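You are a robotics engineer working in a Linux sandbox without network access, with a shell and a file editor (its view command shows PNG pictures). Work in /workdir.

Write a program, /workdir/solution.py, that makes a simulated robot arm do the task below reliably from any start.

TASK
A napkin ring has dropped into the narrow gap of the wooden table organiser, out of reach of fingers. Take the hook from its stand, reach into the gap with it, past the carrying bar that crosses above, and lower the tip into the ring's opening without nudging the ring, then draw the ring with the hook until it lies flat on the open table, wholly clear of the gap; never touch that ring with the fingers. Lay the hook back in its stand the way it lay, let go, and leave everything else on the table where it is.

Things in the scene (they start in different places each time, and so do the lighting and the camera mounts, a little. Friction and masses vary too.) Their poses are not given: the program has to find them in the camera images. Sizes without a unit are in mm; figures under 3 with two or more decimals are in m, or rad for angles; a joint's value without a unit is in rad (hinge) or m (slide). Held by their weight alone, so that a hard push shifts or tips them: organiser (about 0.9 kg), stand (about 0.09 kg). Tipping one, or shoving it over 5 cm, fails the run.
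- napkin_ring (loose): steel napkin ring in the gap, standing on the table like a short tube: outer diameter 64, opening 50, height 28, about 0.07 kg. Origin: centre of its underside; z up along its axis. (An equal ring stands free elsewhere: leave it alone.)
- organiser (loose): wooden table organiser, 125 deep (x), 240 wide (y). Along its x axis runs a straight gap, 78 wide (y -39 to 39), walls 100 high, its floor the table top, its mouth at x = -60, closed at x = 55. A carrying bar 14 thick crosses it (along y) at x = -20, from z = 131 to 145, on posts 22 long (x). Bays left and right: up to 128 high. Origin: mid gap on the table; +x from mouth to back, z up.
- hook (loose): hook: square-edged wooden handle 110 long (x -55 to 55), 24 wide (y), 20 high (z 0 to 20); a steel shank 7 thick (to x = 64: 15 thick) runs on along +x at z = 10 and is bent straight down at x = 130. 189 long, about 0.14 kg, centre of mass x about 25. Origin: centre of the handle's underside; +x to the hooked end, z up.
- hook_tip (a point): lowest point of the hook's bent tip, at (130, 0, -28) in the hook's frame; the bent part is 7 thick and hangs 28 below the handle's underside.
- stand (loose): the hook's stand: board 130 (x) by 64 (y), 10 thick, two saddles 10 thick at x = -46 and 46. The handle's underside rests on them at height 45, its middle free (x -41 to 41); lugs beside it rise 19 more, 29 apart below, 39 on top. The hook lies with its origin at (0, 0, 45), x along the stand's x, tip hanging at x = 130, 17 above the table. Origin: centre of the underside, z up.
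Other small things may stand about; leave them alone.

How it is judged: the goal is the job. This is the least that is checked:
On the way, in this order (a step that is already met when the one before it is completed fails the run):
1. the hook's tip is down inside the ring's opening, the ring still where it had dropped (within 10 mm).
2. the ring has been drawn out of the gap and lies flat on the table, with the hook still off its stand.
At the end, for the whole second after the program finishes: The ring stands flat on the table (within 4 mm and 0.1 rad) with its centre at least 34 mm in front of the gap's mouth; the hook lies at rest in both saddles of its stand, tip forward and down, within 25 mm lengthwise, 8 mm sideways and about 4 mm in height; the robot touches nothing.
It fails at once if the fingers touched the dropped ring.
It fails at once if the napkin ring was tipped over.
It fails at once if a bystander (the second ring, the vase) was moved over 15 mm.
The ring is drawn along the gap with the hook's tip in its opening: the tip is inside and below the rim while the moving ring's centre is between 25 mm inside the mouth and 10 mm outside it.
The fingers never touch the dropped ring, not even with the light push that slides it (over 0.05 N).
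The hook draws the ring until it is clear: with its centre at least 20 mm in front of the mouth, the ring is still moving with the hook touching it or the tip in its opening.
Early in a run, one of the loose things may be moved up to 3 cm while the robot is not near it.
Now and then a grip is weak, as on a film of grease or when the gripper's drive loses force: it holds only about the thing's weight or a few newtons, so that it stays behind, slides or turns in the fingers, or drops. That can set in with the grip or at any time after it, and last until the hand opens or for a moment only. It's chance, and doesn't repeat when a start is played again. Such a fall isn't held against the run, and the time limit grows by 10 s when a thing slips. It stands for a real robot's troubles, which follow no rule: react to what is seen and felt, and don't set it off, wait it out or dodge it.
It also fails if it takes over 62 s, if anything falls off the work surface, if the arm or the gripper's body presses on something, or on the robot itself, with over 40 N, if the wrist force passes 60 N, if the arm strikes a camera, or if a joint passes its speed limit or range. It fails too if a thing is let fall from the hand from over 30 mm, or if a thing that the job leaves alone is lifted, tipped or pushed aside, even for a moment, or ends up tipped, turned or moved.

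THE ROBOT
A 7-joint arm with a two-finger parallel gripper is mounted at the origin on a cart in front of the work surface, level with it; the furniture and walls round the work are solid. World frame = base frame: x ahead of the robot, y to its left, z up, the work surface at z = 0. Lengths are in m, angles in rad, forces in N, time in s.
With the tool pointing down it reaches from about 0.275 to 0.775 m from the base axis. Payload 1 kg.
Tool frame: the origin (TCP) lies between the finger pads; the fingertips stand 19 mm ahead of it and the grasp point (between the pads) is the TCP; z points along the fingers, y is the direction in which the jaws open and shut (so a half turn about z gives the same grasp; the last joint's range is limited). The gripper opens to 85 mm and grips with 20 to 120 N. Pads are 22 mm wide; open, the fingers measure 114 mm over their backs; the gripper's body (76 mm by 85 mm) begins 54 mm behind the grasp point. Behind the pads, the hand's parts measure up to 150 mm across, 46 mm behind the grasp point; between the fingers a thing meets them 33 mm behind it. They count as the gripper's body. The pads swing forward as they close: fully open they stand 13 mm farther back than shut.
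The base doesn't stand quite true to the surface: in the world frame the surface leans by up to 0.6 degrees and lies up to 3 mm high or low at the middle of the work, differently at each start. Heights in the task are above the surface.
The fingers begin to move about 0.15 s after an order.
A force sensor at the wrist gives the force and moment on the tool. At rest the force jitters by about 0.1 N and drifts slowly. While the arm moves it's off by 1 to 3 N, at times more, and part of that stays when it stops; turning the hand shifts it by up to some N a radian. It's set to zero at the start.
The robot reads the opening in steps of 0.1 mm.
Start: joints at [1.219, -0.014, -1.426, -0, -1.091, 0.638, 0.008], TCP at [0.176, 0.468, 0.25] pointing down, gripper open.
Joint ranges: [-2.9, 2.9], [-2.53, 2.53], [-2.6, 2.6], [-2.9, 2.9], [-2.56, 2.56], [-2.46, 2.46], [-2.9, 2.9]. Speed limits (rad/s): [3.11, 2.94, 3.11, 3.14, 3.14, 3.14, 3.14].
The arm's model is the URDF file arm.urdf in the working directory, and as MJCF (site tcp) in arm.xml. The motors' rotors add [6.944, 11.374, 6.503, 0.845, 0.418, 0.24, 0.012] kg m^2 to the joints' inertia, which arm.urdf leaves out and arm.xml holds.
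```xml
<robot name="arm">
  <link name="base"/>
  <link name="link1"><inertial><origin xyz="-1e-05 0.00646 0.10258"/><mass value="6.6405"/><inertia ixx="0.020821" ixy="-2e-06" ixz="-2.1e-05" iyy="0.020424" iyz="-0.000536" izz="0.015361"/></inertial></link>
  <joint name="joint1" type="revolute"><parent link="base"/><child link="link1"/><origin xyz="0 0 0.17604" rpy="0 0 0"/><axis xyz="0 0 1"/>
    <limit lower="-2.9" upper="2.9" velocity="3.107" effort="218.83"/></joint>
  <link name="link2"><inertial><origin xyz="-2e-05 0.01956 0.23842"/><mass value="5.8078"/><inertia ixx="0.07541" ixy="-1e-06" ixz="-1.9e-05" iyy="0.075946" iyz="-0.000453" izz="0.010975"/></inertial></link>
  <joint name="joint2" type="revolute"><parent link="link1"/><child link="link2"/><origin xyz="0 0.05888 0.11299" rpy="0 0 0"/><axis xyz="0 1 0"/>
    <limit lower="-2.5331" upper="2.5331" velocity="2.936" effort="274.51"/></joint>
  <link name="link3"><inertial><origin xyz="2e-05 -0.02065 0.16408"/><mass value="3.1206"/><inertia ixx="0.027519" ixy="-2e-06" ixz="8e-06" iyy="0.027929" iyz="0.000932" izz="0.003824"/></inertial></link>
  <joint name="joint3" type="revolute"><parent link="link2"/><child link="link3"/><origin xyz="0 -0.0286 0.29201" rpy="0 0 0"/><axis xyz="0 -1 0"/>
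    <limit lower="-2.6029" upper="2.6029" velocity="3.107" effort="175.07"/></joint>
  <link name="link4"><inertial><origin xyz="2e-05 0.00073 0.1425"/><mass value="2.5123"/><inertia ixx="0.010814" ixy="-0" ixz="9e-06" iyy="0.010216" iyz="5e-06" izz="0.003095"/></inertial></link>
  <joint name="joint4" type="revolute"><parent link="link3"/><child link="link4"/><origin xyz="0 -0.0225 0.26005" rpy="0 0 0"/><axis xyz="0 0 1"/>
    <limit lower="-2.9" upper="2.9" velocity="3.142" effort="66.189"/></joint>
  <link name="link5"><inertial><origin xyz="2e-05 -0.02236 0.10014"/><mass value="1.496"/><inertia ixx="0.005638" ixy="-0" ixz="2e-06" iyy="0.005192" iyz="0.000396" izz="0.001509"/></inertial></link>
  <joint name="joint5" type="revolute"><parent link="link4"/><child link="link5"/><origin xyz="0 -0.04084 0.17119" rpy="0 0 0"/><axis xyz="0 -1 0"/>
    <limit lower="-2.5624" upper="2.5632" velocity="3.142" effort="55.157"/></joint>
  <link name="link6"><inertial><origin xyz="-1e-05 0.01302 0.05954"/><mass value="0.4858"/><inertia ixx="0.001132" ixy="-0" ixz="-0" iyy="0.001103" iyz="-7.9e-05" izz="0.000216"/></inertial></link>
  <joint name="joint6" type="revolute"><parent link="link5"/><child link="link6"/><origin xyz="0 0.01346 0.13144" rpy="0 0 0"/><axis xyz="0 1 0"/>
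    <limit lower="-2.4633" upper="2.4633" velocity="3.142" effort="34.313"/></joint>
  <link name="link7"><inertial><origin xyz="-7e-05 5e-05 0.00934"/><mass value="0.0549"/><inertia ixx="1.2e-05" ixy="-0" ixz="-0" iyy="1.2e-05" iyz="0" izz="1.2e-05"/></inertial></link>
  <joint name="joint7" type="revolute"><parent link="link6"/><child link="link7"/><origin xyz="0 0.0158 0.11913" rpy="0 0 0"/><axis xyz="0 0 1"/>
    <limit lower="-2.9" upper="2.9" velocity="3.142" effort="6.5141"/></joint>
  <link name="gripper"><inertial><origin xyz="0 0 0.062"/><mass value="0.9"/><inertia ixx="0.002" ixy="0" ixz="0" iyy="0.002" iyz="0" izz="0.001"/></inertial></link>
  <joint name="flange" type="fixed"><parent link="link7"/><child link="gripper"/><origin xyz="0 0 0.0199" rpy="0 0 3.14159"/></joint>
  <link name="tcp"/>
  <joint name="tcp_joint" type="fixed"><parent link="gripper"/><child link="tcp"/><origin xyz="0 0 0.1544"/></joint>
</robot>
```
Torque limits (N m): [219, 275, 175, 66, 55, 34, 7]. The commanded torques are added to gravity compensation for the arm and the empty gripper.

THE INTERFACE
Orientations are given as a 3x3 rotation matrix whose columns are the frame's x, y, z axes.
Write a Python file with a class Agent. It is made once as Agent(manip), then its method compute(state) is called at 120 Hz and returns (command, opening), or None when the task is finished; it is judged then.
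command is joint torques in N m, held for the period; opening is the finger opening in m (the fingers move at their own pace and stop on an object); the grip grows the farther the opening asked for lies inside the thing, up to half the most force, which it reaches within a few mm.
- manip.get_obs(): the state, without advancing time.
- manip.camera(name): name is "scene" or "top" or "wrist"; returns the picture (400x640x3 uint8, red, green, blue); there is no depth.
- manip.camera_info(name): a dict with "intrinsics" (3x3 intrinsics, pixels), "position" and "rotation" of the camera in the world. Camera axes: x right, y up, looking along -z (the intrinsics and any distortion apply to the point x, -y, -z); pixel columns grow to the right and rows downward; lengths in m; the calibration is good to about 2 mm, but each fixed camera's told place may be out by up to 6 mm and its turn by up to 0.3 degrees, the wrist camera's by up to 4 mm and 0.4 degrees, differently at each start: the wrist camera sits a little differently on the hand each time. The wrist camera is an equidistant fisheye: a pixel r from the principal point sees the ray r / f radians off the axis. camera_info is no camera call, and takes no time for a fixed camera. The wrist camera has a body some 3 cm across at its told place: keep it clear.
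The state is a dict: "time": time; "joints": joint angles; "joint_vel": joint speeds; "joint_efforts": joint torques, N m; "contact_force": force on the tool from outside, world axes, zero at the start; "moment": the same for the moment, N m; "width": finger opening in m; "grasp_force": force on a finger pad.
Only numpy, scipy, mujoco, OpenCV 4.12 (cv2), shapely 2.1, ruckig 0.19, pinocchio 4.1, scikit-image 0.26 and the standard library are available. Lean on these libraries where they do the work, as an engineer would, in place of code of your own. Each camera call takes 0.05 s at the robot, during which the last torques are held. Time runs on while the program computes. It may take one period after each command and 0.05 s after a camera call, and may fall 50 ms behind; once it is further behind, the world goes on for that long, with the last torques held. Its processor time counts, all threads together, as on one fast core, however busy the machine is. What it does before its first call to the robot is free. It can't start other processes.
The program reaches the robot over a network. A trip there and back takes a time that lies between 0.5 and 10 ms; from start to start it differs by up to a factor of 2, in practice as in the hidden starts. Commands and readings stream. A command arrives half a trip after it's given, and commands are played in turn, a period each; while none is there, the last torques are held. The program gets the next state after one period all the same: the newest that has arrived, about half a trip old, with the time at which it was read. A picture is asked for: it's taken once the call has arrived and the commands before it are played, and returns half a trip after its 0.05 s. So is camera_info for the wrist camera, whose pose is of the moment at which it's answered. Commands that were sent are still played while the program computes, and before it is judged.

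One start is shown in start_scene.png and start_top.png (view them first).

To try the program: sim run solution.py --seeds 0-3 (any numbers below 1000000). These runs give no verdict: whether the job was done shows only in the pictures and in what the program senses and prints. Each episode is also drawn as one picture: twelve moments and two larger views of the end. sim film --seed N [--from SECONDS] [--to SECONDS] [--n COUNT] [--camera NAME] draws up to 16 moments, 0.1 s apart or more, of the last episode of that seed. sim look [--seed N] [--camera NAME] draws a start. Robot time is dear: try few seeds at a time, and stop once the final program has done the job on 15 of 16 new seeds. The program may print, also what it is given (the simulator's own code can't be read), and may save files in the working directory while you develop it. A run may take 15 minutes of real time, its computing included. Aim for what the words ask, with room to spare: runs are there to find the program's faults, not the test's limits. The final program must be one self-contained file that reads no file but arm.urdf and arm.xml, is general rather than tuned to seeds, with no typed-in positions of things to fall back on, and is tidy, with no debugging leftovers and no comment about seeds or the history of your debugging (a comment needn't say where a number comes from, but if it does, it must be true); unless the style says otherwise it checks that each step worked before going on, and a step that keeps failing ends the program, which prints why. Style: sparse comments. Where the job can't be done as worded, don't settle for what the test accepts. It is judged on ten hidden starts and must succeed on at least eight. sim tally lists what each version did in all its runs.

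View /workdir/start_scene.png

View /workdir/start_top.png

```bash
cd /workdir; ls -la; cat arm.xml; sim --help; nproc; python -V
```

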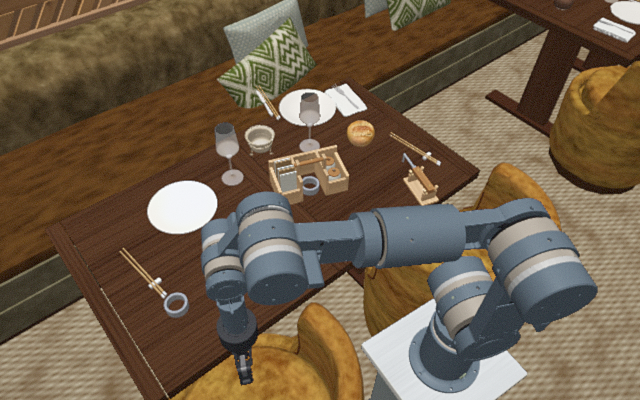

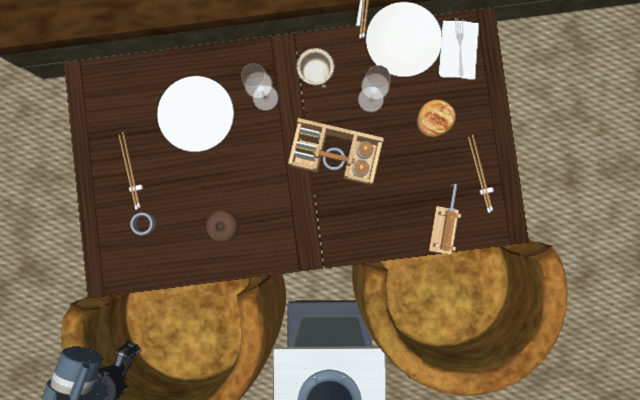

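```text
total 840
drwxr-xr-x  3 agent agent   4096 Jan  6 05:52 .
drwxr-xr-x 23 root  root    4096 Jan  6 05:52 ..
-rw-r--r--  1 agent agent   3490 Jan  1  1970 arm.urdf
-rw-r--r--  1 agent agent   2422 Jan  1  1970 arm.xml
drwxr-xr-x  2 agent agent   4096 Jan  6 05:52 pics
-rw-r--r--  1 agent agent 486142 Jan  1  1970 start_scene.png
-rw-r--r--  1 agent agent 351451 Jan  1  1970 start_top.png
<mujoco model="arm">
  <compiler angle="radian" eulerseq="XYZ"/>
  <worldbody>
    <body name="link1" pos="0 0 0.17604" euler="0 0 0">
      <joint name="joint1" axis="0 0 1" range="-2.9 2.9" armature="6.94"/>
      <inertial pos="-1e-05 0.00646 0.10258" mass="6.6405" fullinertia="0.020821 0.020424 0.015361 -2e-06 -2.1e-05 -0.000536"/>
      <body name="link2" pos="0 0.05888 0.11299" euler="0 0 0">
        <joint name="joint2" axis="0 1 0" range="-2.5331 2.5331" armature="11.4"/>
        <inertial pos="-2e-05 0.01956 0.23842" mass="5.8078" fullinertia="0.07541 0.075946 0.010975 -1e-06 -1.9e-05 -0.000453"/>
        <body name="link3" pos="0 -0.0286 0.29201" euler="0 0 0">
          <joint name="joint3" axis="0 -1 0" range="-2.6029 2.6029" armature="6.5"/>
          <inertial pos="2e-05 -0.02065 0.16408" mass="3.1206" fullinertia="0.027519 0.027929 0.003824 -2e-06 8e-06 0.000932"/>
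          <body name="link4" pos="0 -0.0225 0.26005" euler="0 0 0">
            <joint name="joint4" axis="0 0 1" range="-2.9 2.9" armature="0.845"/>
            <inertial pos="2e-05 0.00073 0.1425" mass="2.5123" fullinertia="0.010814 0.010216 0.003095 -0 9e-06 5e-06"/>
            <body name="link5" pos="0 -0.04084 0.17119" euler="0 0 0">
              <joint name="joint5" axis="0 -1 0" range="-2.5624 2.5632" armature="0.418"/>
              <inertial pos="2e-05 -0.02236 0.10014" mass="1.496" fullinertia="0.005638 0.005192 0.001509 -0 2e-06 0.000396"/>
              <body name="link6" pos="0 0.01346 0.13144" euler="0 0 0">
                <joint name="joint6" axis="0 1 0" range="-2.4633 2.4633" armature="0.24"/>
                <inertial pos="-1e-05 0.01302 0.05954" mass="0.4858" fullinertia="0.001132 0.001103 0.000216 -0 -0 -7.9e-05"/>
                <body name="link7" pos="0 0.0158 0.11913" euler="0 0 0">
                  <joint name="joint7" axis="0 0 1" range="-2.9 2.9" armature="0.0121"/>
                  <inertial pos="-7e-05 5e-05 0.00934" mass="0.0549" fullinertia="1.2e-05 1.2e-05 1.2e-05 -0 -0 0"/>
                  <body name="gripper" pos="0 0 0.0199" euler="0 0 3.14159">
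                    <inertial pos="0 0 0.062" mass="0.9" diaginertia="0.002 0.002 0.001"/>
                    <site name="tcp" pos="0 0 0.1544"/>
                  </body>
                </body>
              </body>
            </body>
          </body>
        </body>
      </body>
    </body>
  </worldbody>
</mujoco>usage: sim [-h] {run,look,film,tally} ...

positional arguments:
  {run,look,film,tally}

options:
  -h, --help            show this help message and exit
4
Python 3.13.15
```

```bash
cd /workdir; for c in run look film tally; do sim $c --help; done; for s in 0 1 2 3 4 5; do sim look --seed $s --camera top; done; ls pics
```

```text
usage: sim run [-h] [--seeds SEEDS] [--film] program

positional arguments:
  program

options:
  -h, --help     show this help message and exit
  --seeds SEEDS
  --film
usage: sim look [-h] [--seed SEED] [--camera CAMERA]

options:
  -h, --help       show this help message and exit
  --seed SEED
  --camera CAMERA
usage: sim film [-h] [--seed SEED] [--from START] [--to STOP] [--n N]
                [--camera CAMERA]

options:
  -h, --help       show this help message and exit
  --seed SEED
  --from START
  --to STOP
  --n N
  --camera CAMERA
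usage: sim tally [-h] [program]

positional arguments:
  program

options:
  -h, --help  show this help message and exit
picture: /workdir/pics/look_1.png
picture: /workdir/pics/look_2.png
picture: /workdir/pics/look_3.png
picture: /workdir/pics/look_4.png
picture: /workdir/pics/look_5.png
picture: /workdir/pics/look_6.png
look_1.png
look_2.png
look_3.png
look_4.png
look_5.png
look_6.png
```

```bash
cd /workdir; for s in 6 7 8 9 10 11; do sim look --seed $s --camera top; done; python -c "
import cv2,numpy as np
im=[cv2.imread(f'pics/look_{i}.png') for i in range(1,13)]
print(im[0].shape)
cv2.imwrite('m.png',np.vstack([np.hstack(im[i:i+3]) for i in range(0,12,3)]))"; sim look --seed 0 --camera wrist
```

View /workdir/m.png

View /workdir/pics/look_13.png

```text
picture: /workdir/pics/look_7.png
picture: /workdir/pics/look_8.png
picture: /workdir/pics/look_9.png
picture: /workdir/pics/look_10.png
picture: /workdir/pics/look_11.png
picture: /workdir/pics/look_12.png
(400, 640, 3)
picture: /workdir/pics/look_13.png
```

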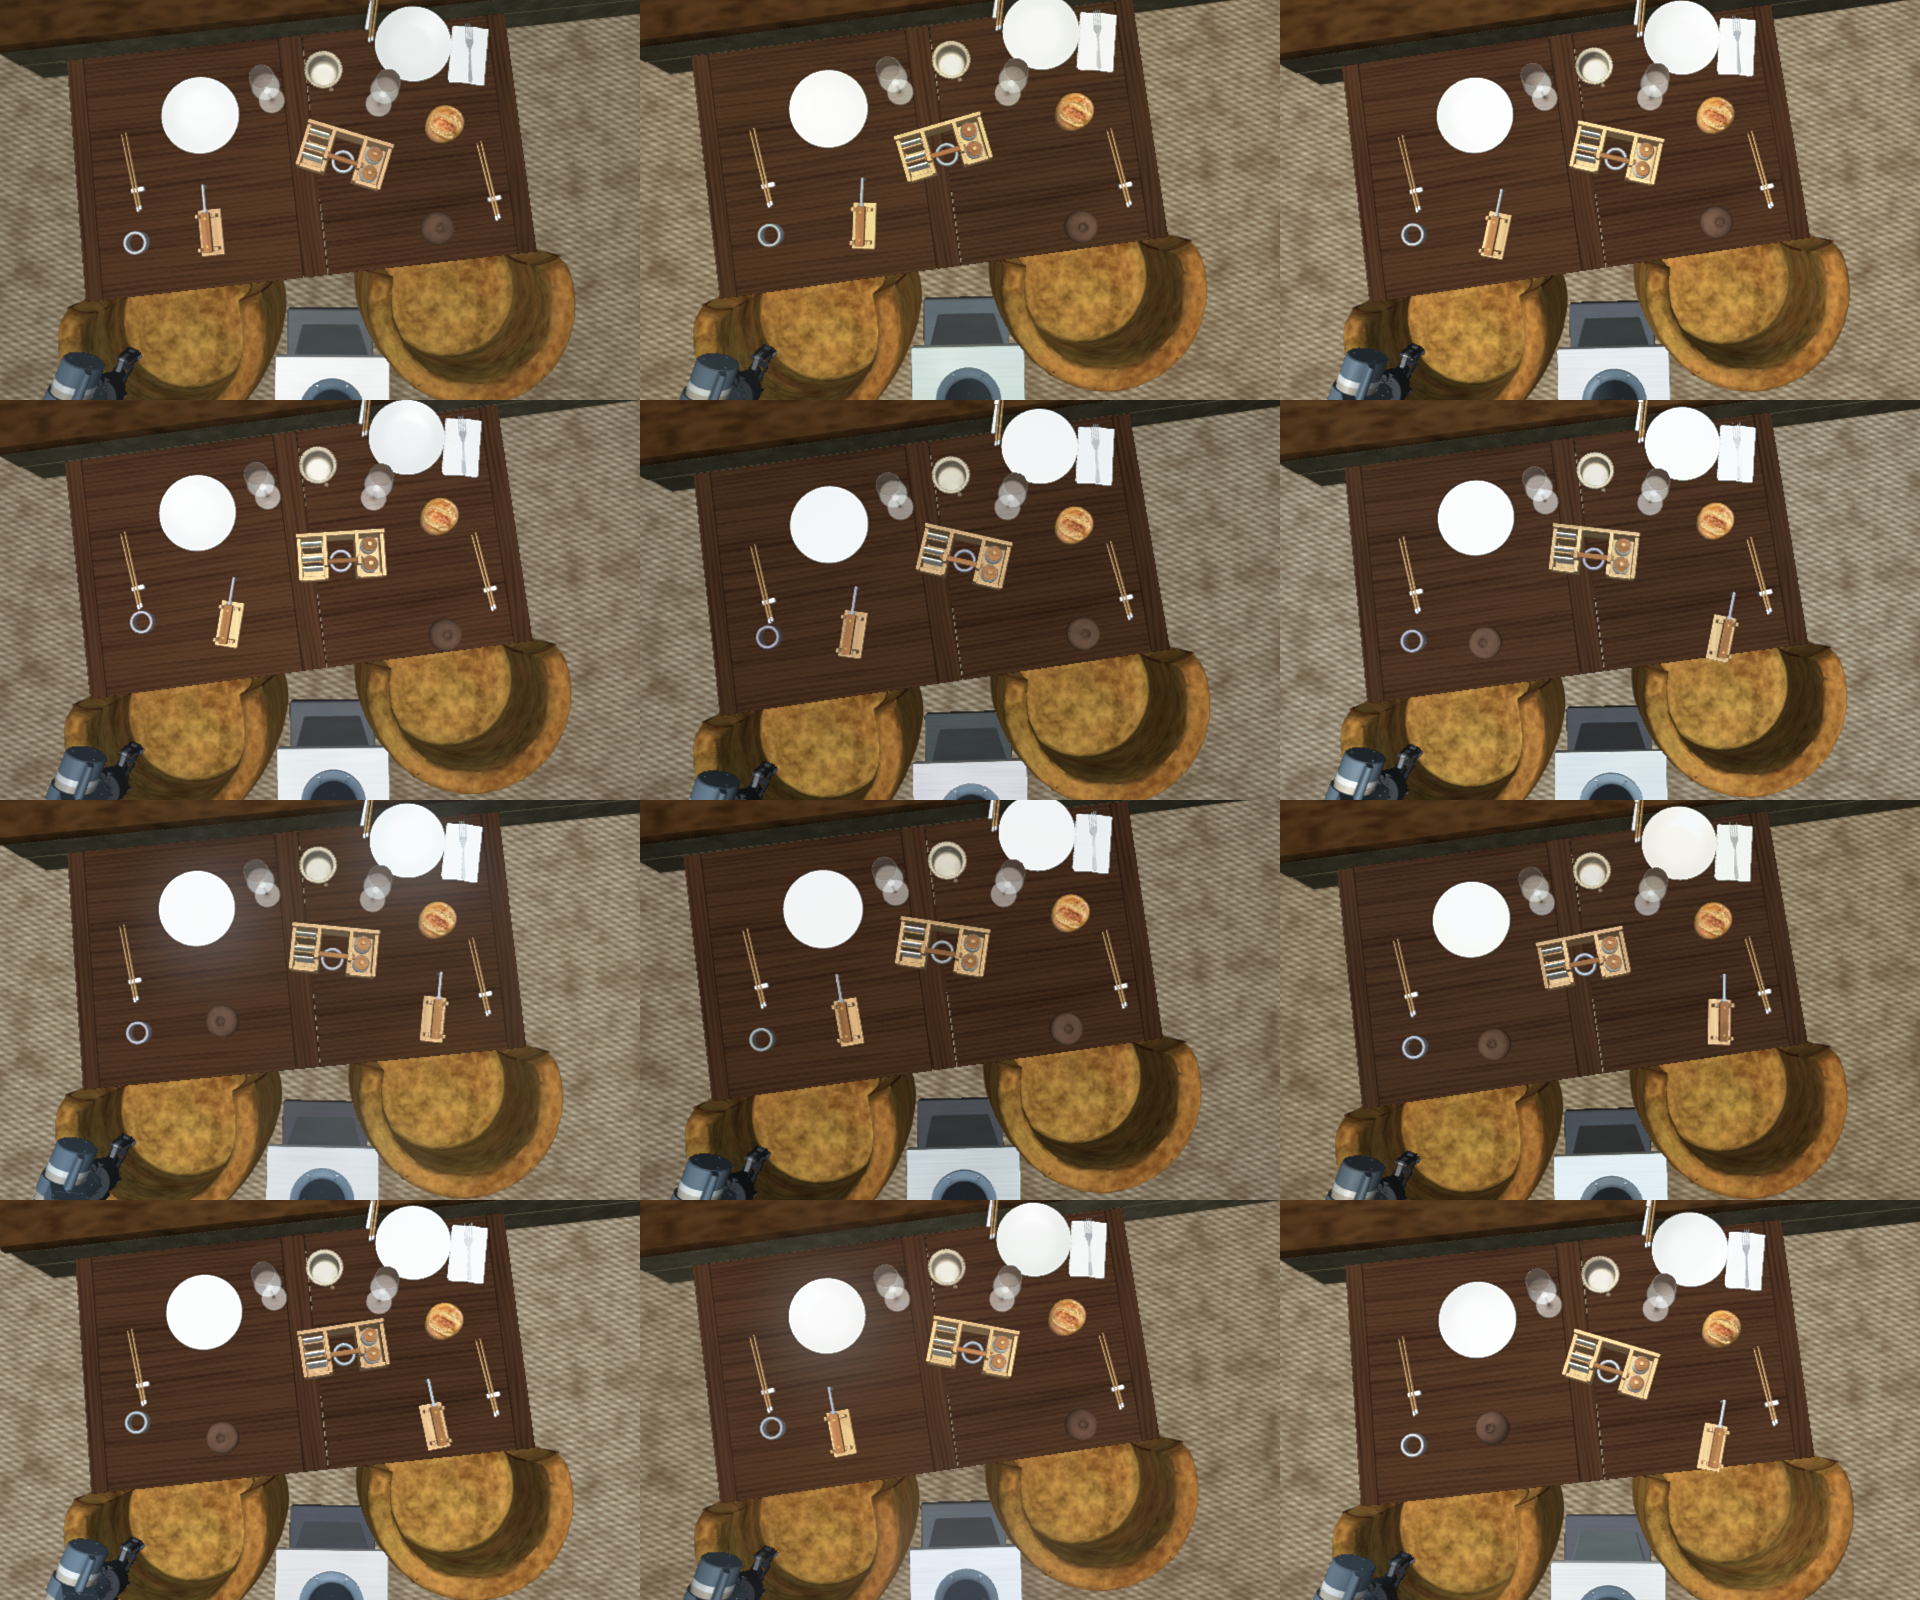

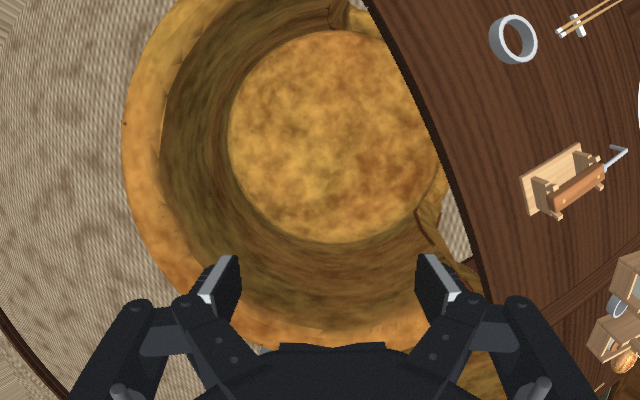

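```bash
cd /workdir; mkdir -p dev data; cat > dev/p0.py <<'E'
import numpy as np, pickle
class Agent:
    def __init__(s,m):
        s.m=m
    def compute(s,st):
        np.set_printoptions(precision=4,suppress=True)
        print(st)
        d={}
        for c in ('top','scene','wrist'):
            i=s.m.camera_info(c); print(c,i); d[c]=(s.m.camera(c),i)
        d['st']=st
        pickle.dump(d,open('data/p0.pkl','wb'))
        return None
E
sim run dev/p0.py --seeds 0; ls data
```

```text
seed 0: ran (1.45 s)
  peaks (forces smoothed over 0.04 s; joint_speed as a share of its limit): {'wrist_N': 0.04, 'joint_speed': 0.0}
  printed:
    {'time': 0.0, 'joints': array([ 1.2186, -0.0138, -1.4268,  0.0001, -1.0915,  0.6384,  0.0076]), 'joint_vel': array([-0.0038, -0.0016, -0.0032, -0.0001,  0.0018,  0.0059,  0.0006]), 'joint_efforts': array([ -0.0622, -28.5873,  28.9697,  -1.0847,   1.9251,   0.0143,
             0.0199]), 'contact_force': array([0., 0., 0.]), 'moment': array([-0.0017, -0.0011, -0.0026]), 'grasp_force': 0.0, 'width': 0.085422}
    top {'intrinsics': array([[478.7438,   0.    , 326.7565],
           [  0.    , 478.7438, 194.6776],
           [  0.    ,   0.    ,   1.    ]]), 'position': array([0.5278, 0.0123, 1.3743]), 'rotation': array([[ 0.0027,  0.9982, -0.0596],
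           [-1.    ,  0.0024, -0.0042],
           [-0.004 ,  0.0596,  0.9982]])}
    scene {'intrinsics': array([[500.8195,   0.    , 320.3139],
           [  0.    , 500.8195, 194.7372],
           [  0.    ,   0.    ,   1.    ]]), 'position': array([-0.2481,  0.5756,  1.2658]), 'rotation': array([[-0.605 ,  0.6025, -0.5205],
           [-0.7959, -0.4765,  0.3735],
           [-0.023 ,  0.6402,  0.7678]])}
    wrist {'intrinsics': array([[309.7069,   0.    , 323.1867],
           [  0.    , 309.7069, 198.9477],
           [  0.    ,   0.    ,   1.    ]]), 'position': array([0.2005, 0.5358, 0.3734]), 'rotation': array([[ 0.9358,  0.3378,  0.1007],
           [-0.3525,  0.8973,  0.2658],
           [-0.0006, -0.2842,  0.9588]])}
1 run
p0.pkl
```

```bash
cd /workdir; cat > dev/k.py <<'E'
import mujoco, numpy as np, pickle, cv2
np.set_printoptions(precision=4,suppress=True)
m=mujoco.MjModel.from_xml_path('arm.xml');d=mujoco.MjData(m)
D=pickle.load(open('data/p0.pkl','rb'))
d.qpos[:]=D['st']['joints'];mujoco.mj_forward(m,d)
R=d.site_xmat[0].reshape(3,3);p=d.site_xpos[0];print(R,p)
i=D['wrist'][1];print(R.T@(i['position']-p),R.T@i['rotation'])
im,i=D['top']
def bp(u,v,z):
    K=i['intrinsics'];r=i['rotation']@np.array([(u-K[0,2])/K[0,0],-(v-K[1,2])/K[1,1],-1]);return i['position']+r*(z-i['position'][2])/r[2]
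for n,u in dict(ring=(343,161,.028),stand=(210,232,.03),ring2=(135,242,.02),vase=(437,228,0.03),edge=(327,274,0),glass=(270,100,0),glass2=(380,103,0)).items():print(n,bp(*u))
a=cv2.resize(im[90:270,170:410,::-1],None,fx=5,fy=5,interpolation=cv2.INTER_CUBIC)
b=cv2.resize(D['scene'][0][120:300,150:390,::-1],None,fx=5,fy=5,interpolation=cv2.INTER_CUBIC)
cv2.imwrite('m.png',np.vstack([a,b]))
E
python dev/k.py
```

View /workdir/m.png

```text
[[ 0.3521  0.936  -0.0005]
 [ 0.936  -0.3521 -0.0012]
 [-0.0013 -0.     -1.    ]] [0.1759 0.4677 0.2497]
[ 0.0723 -0.0009 -0.1238] [[-0.0004  0.9591  0.283 ]
 [ 1.      0.0003  0.0006]
 [ 0.0005  0.283  -0.9591]]
ring [ 0.7038 -0.0278  0.028 ]
stand [0.5025 0.3449 0.03  ]
ring2 [0.4736 0.5587 0.02  ]
vase [ 0.5154 -0.2909  0.03  ]
edge [0.3836 0.0167 0.    ]
glass [0.8856 0.184  0.    ]
glass2 [ 0.8773 -0.1361  0.    ]
```

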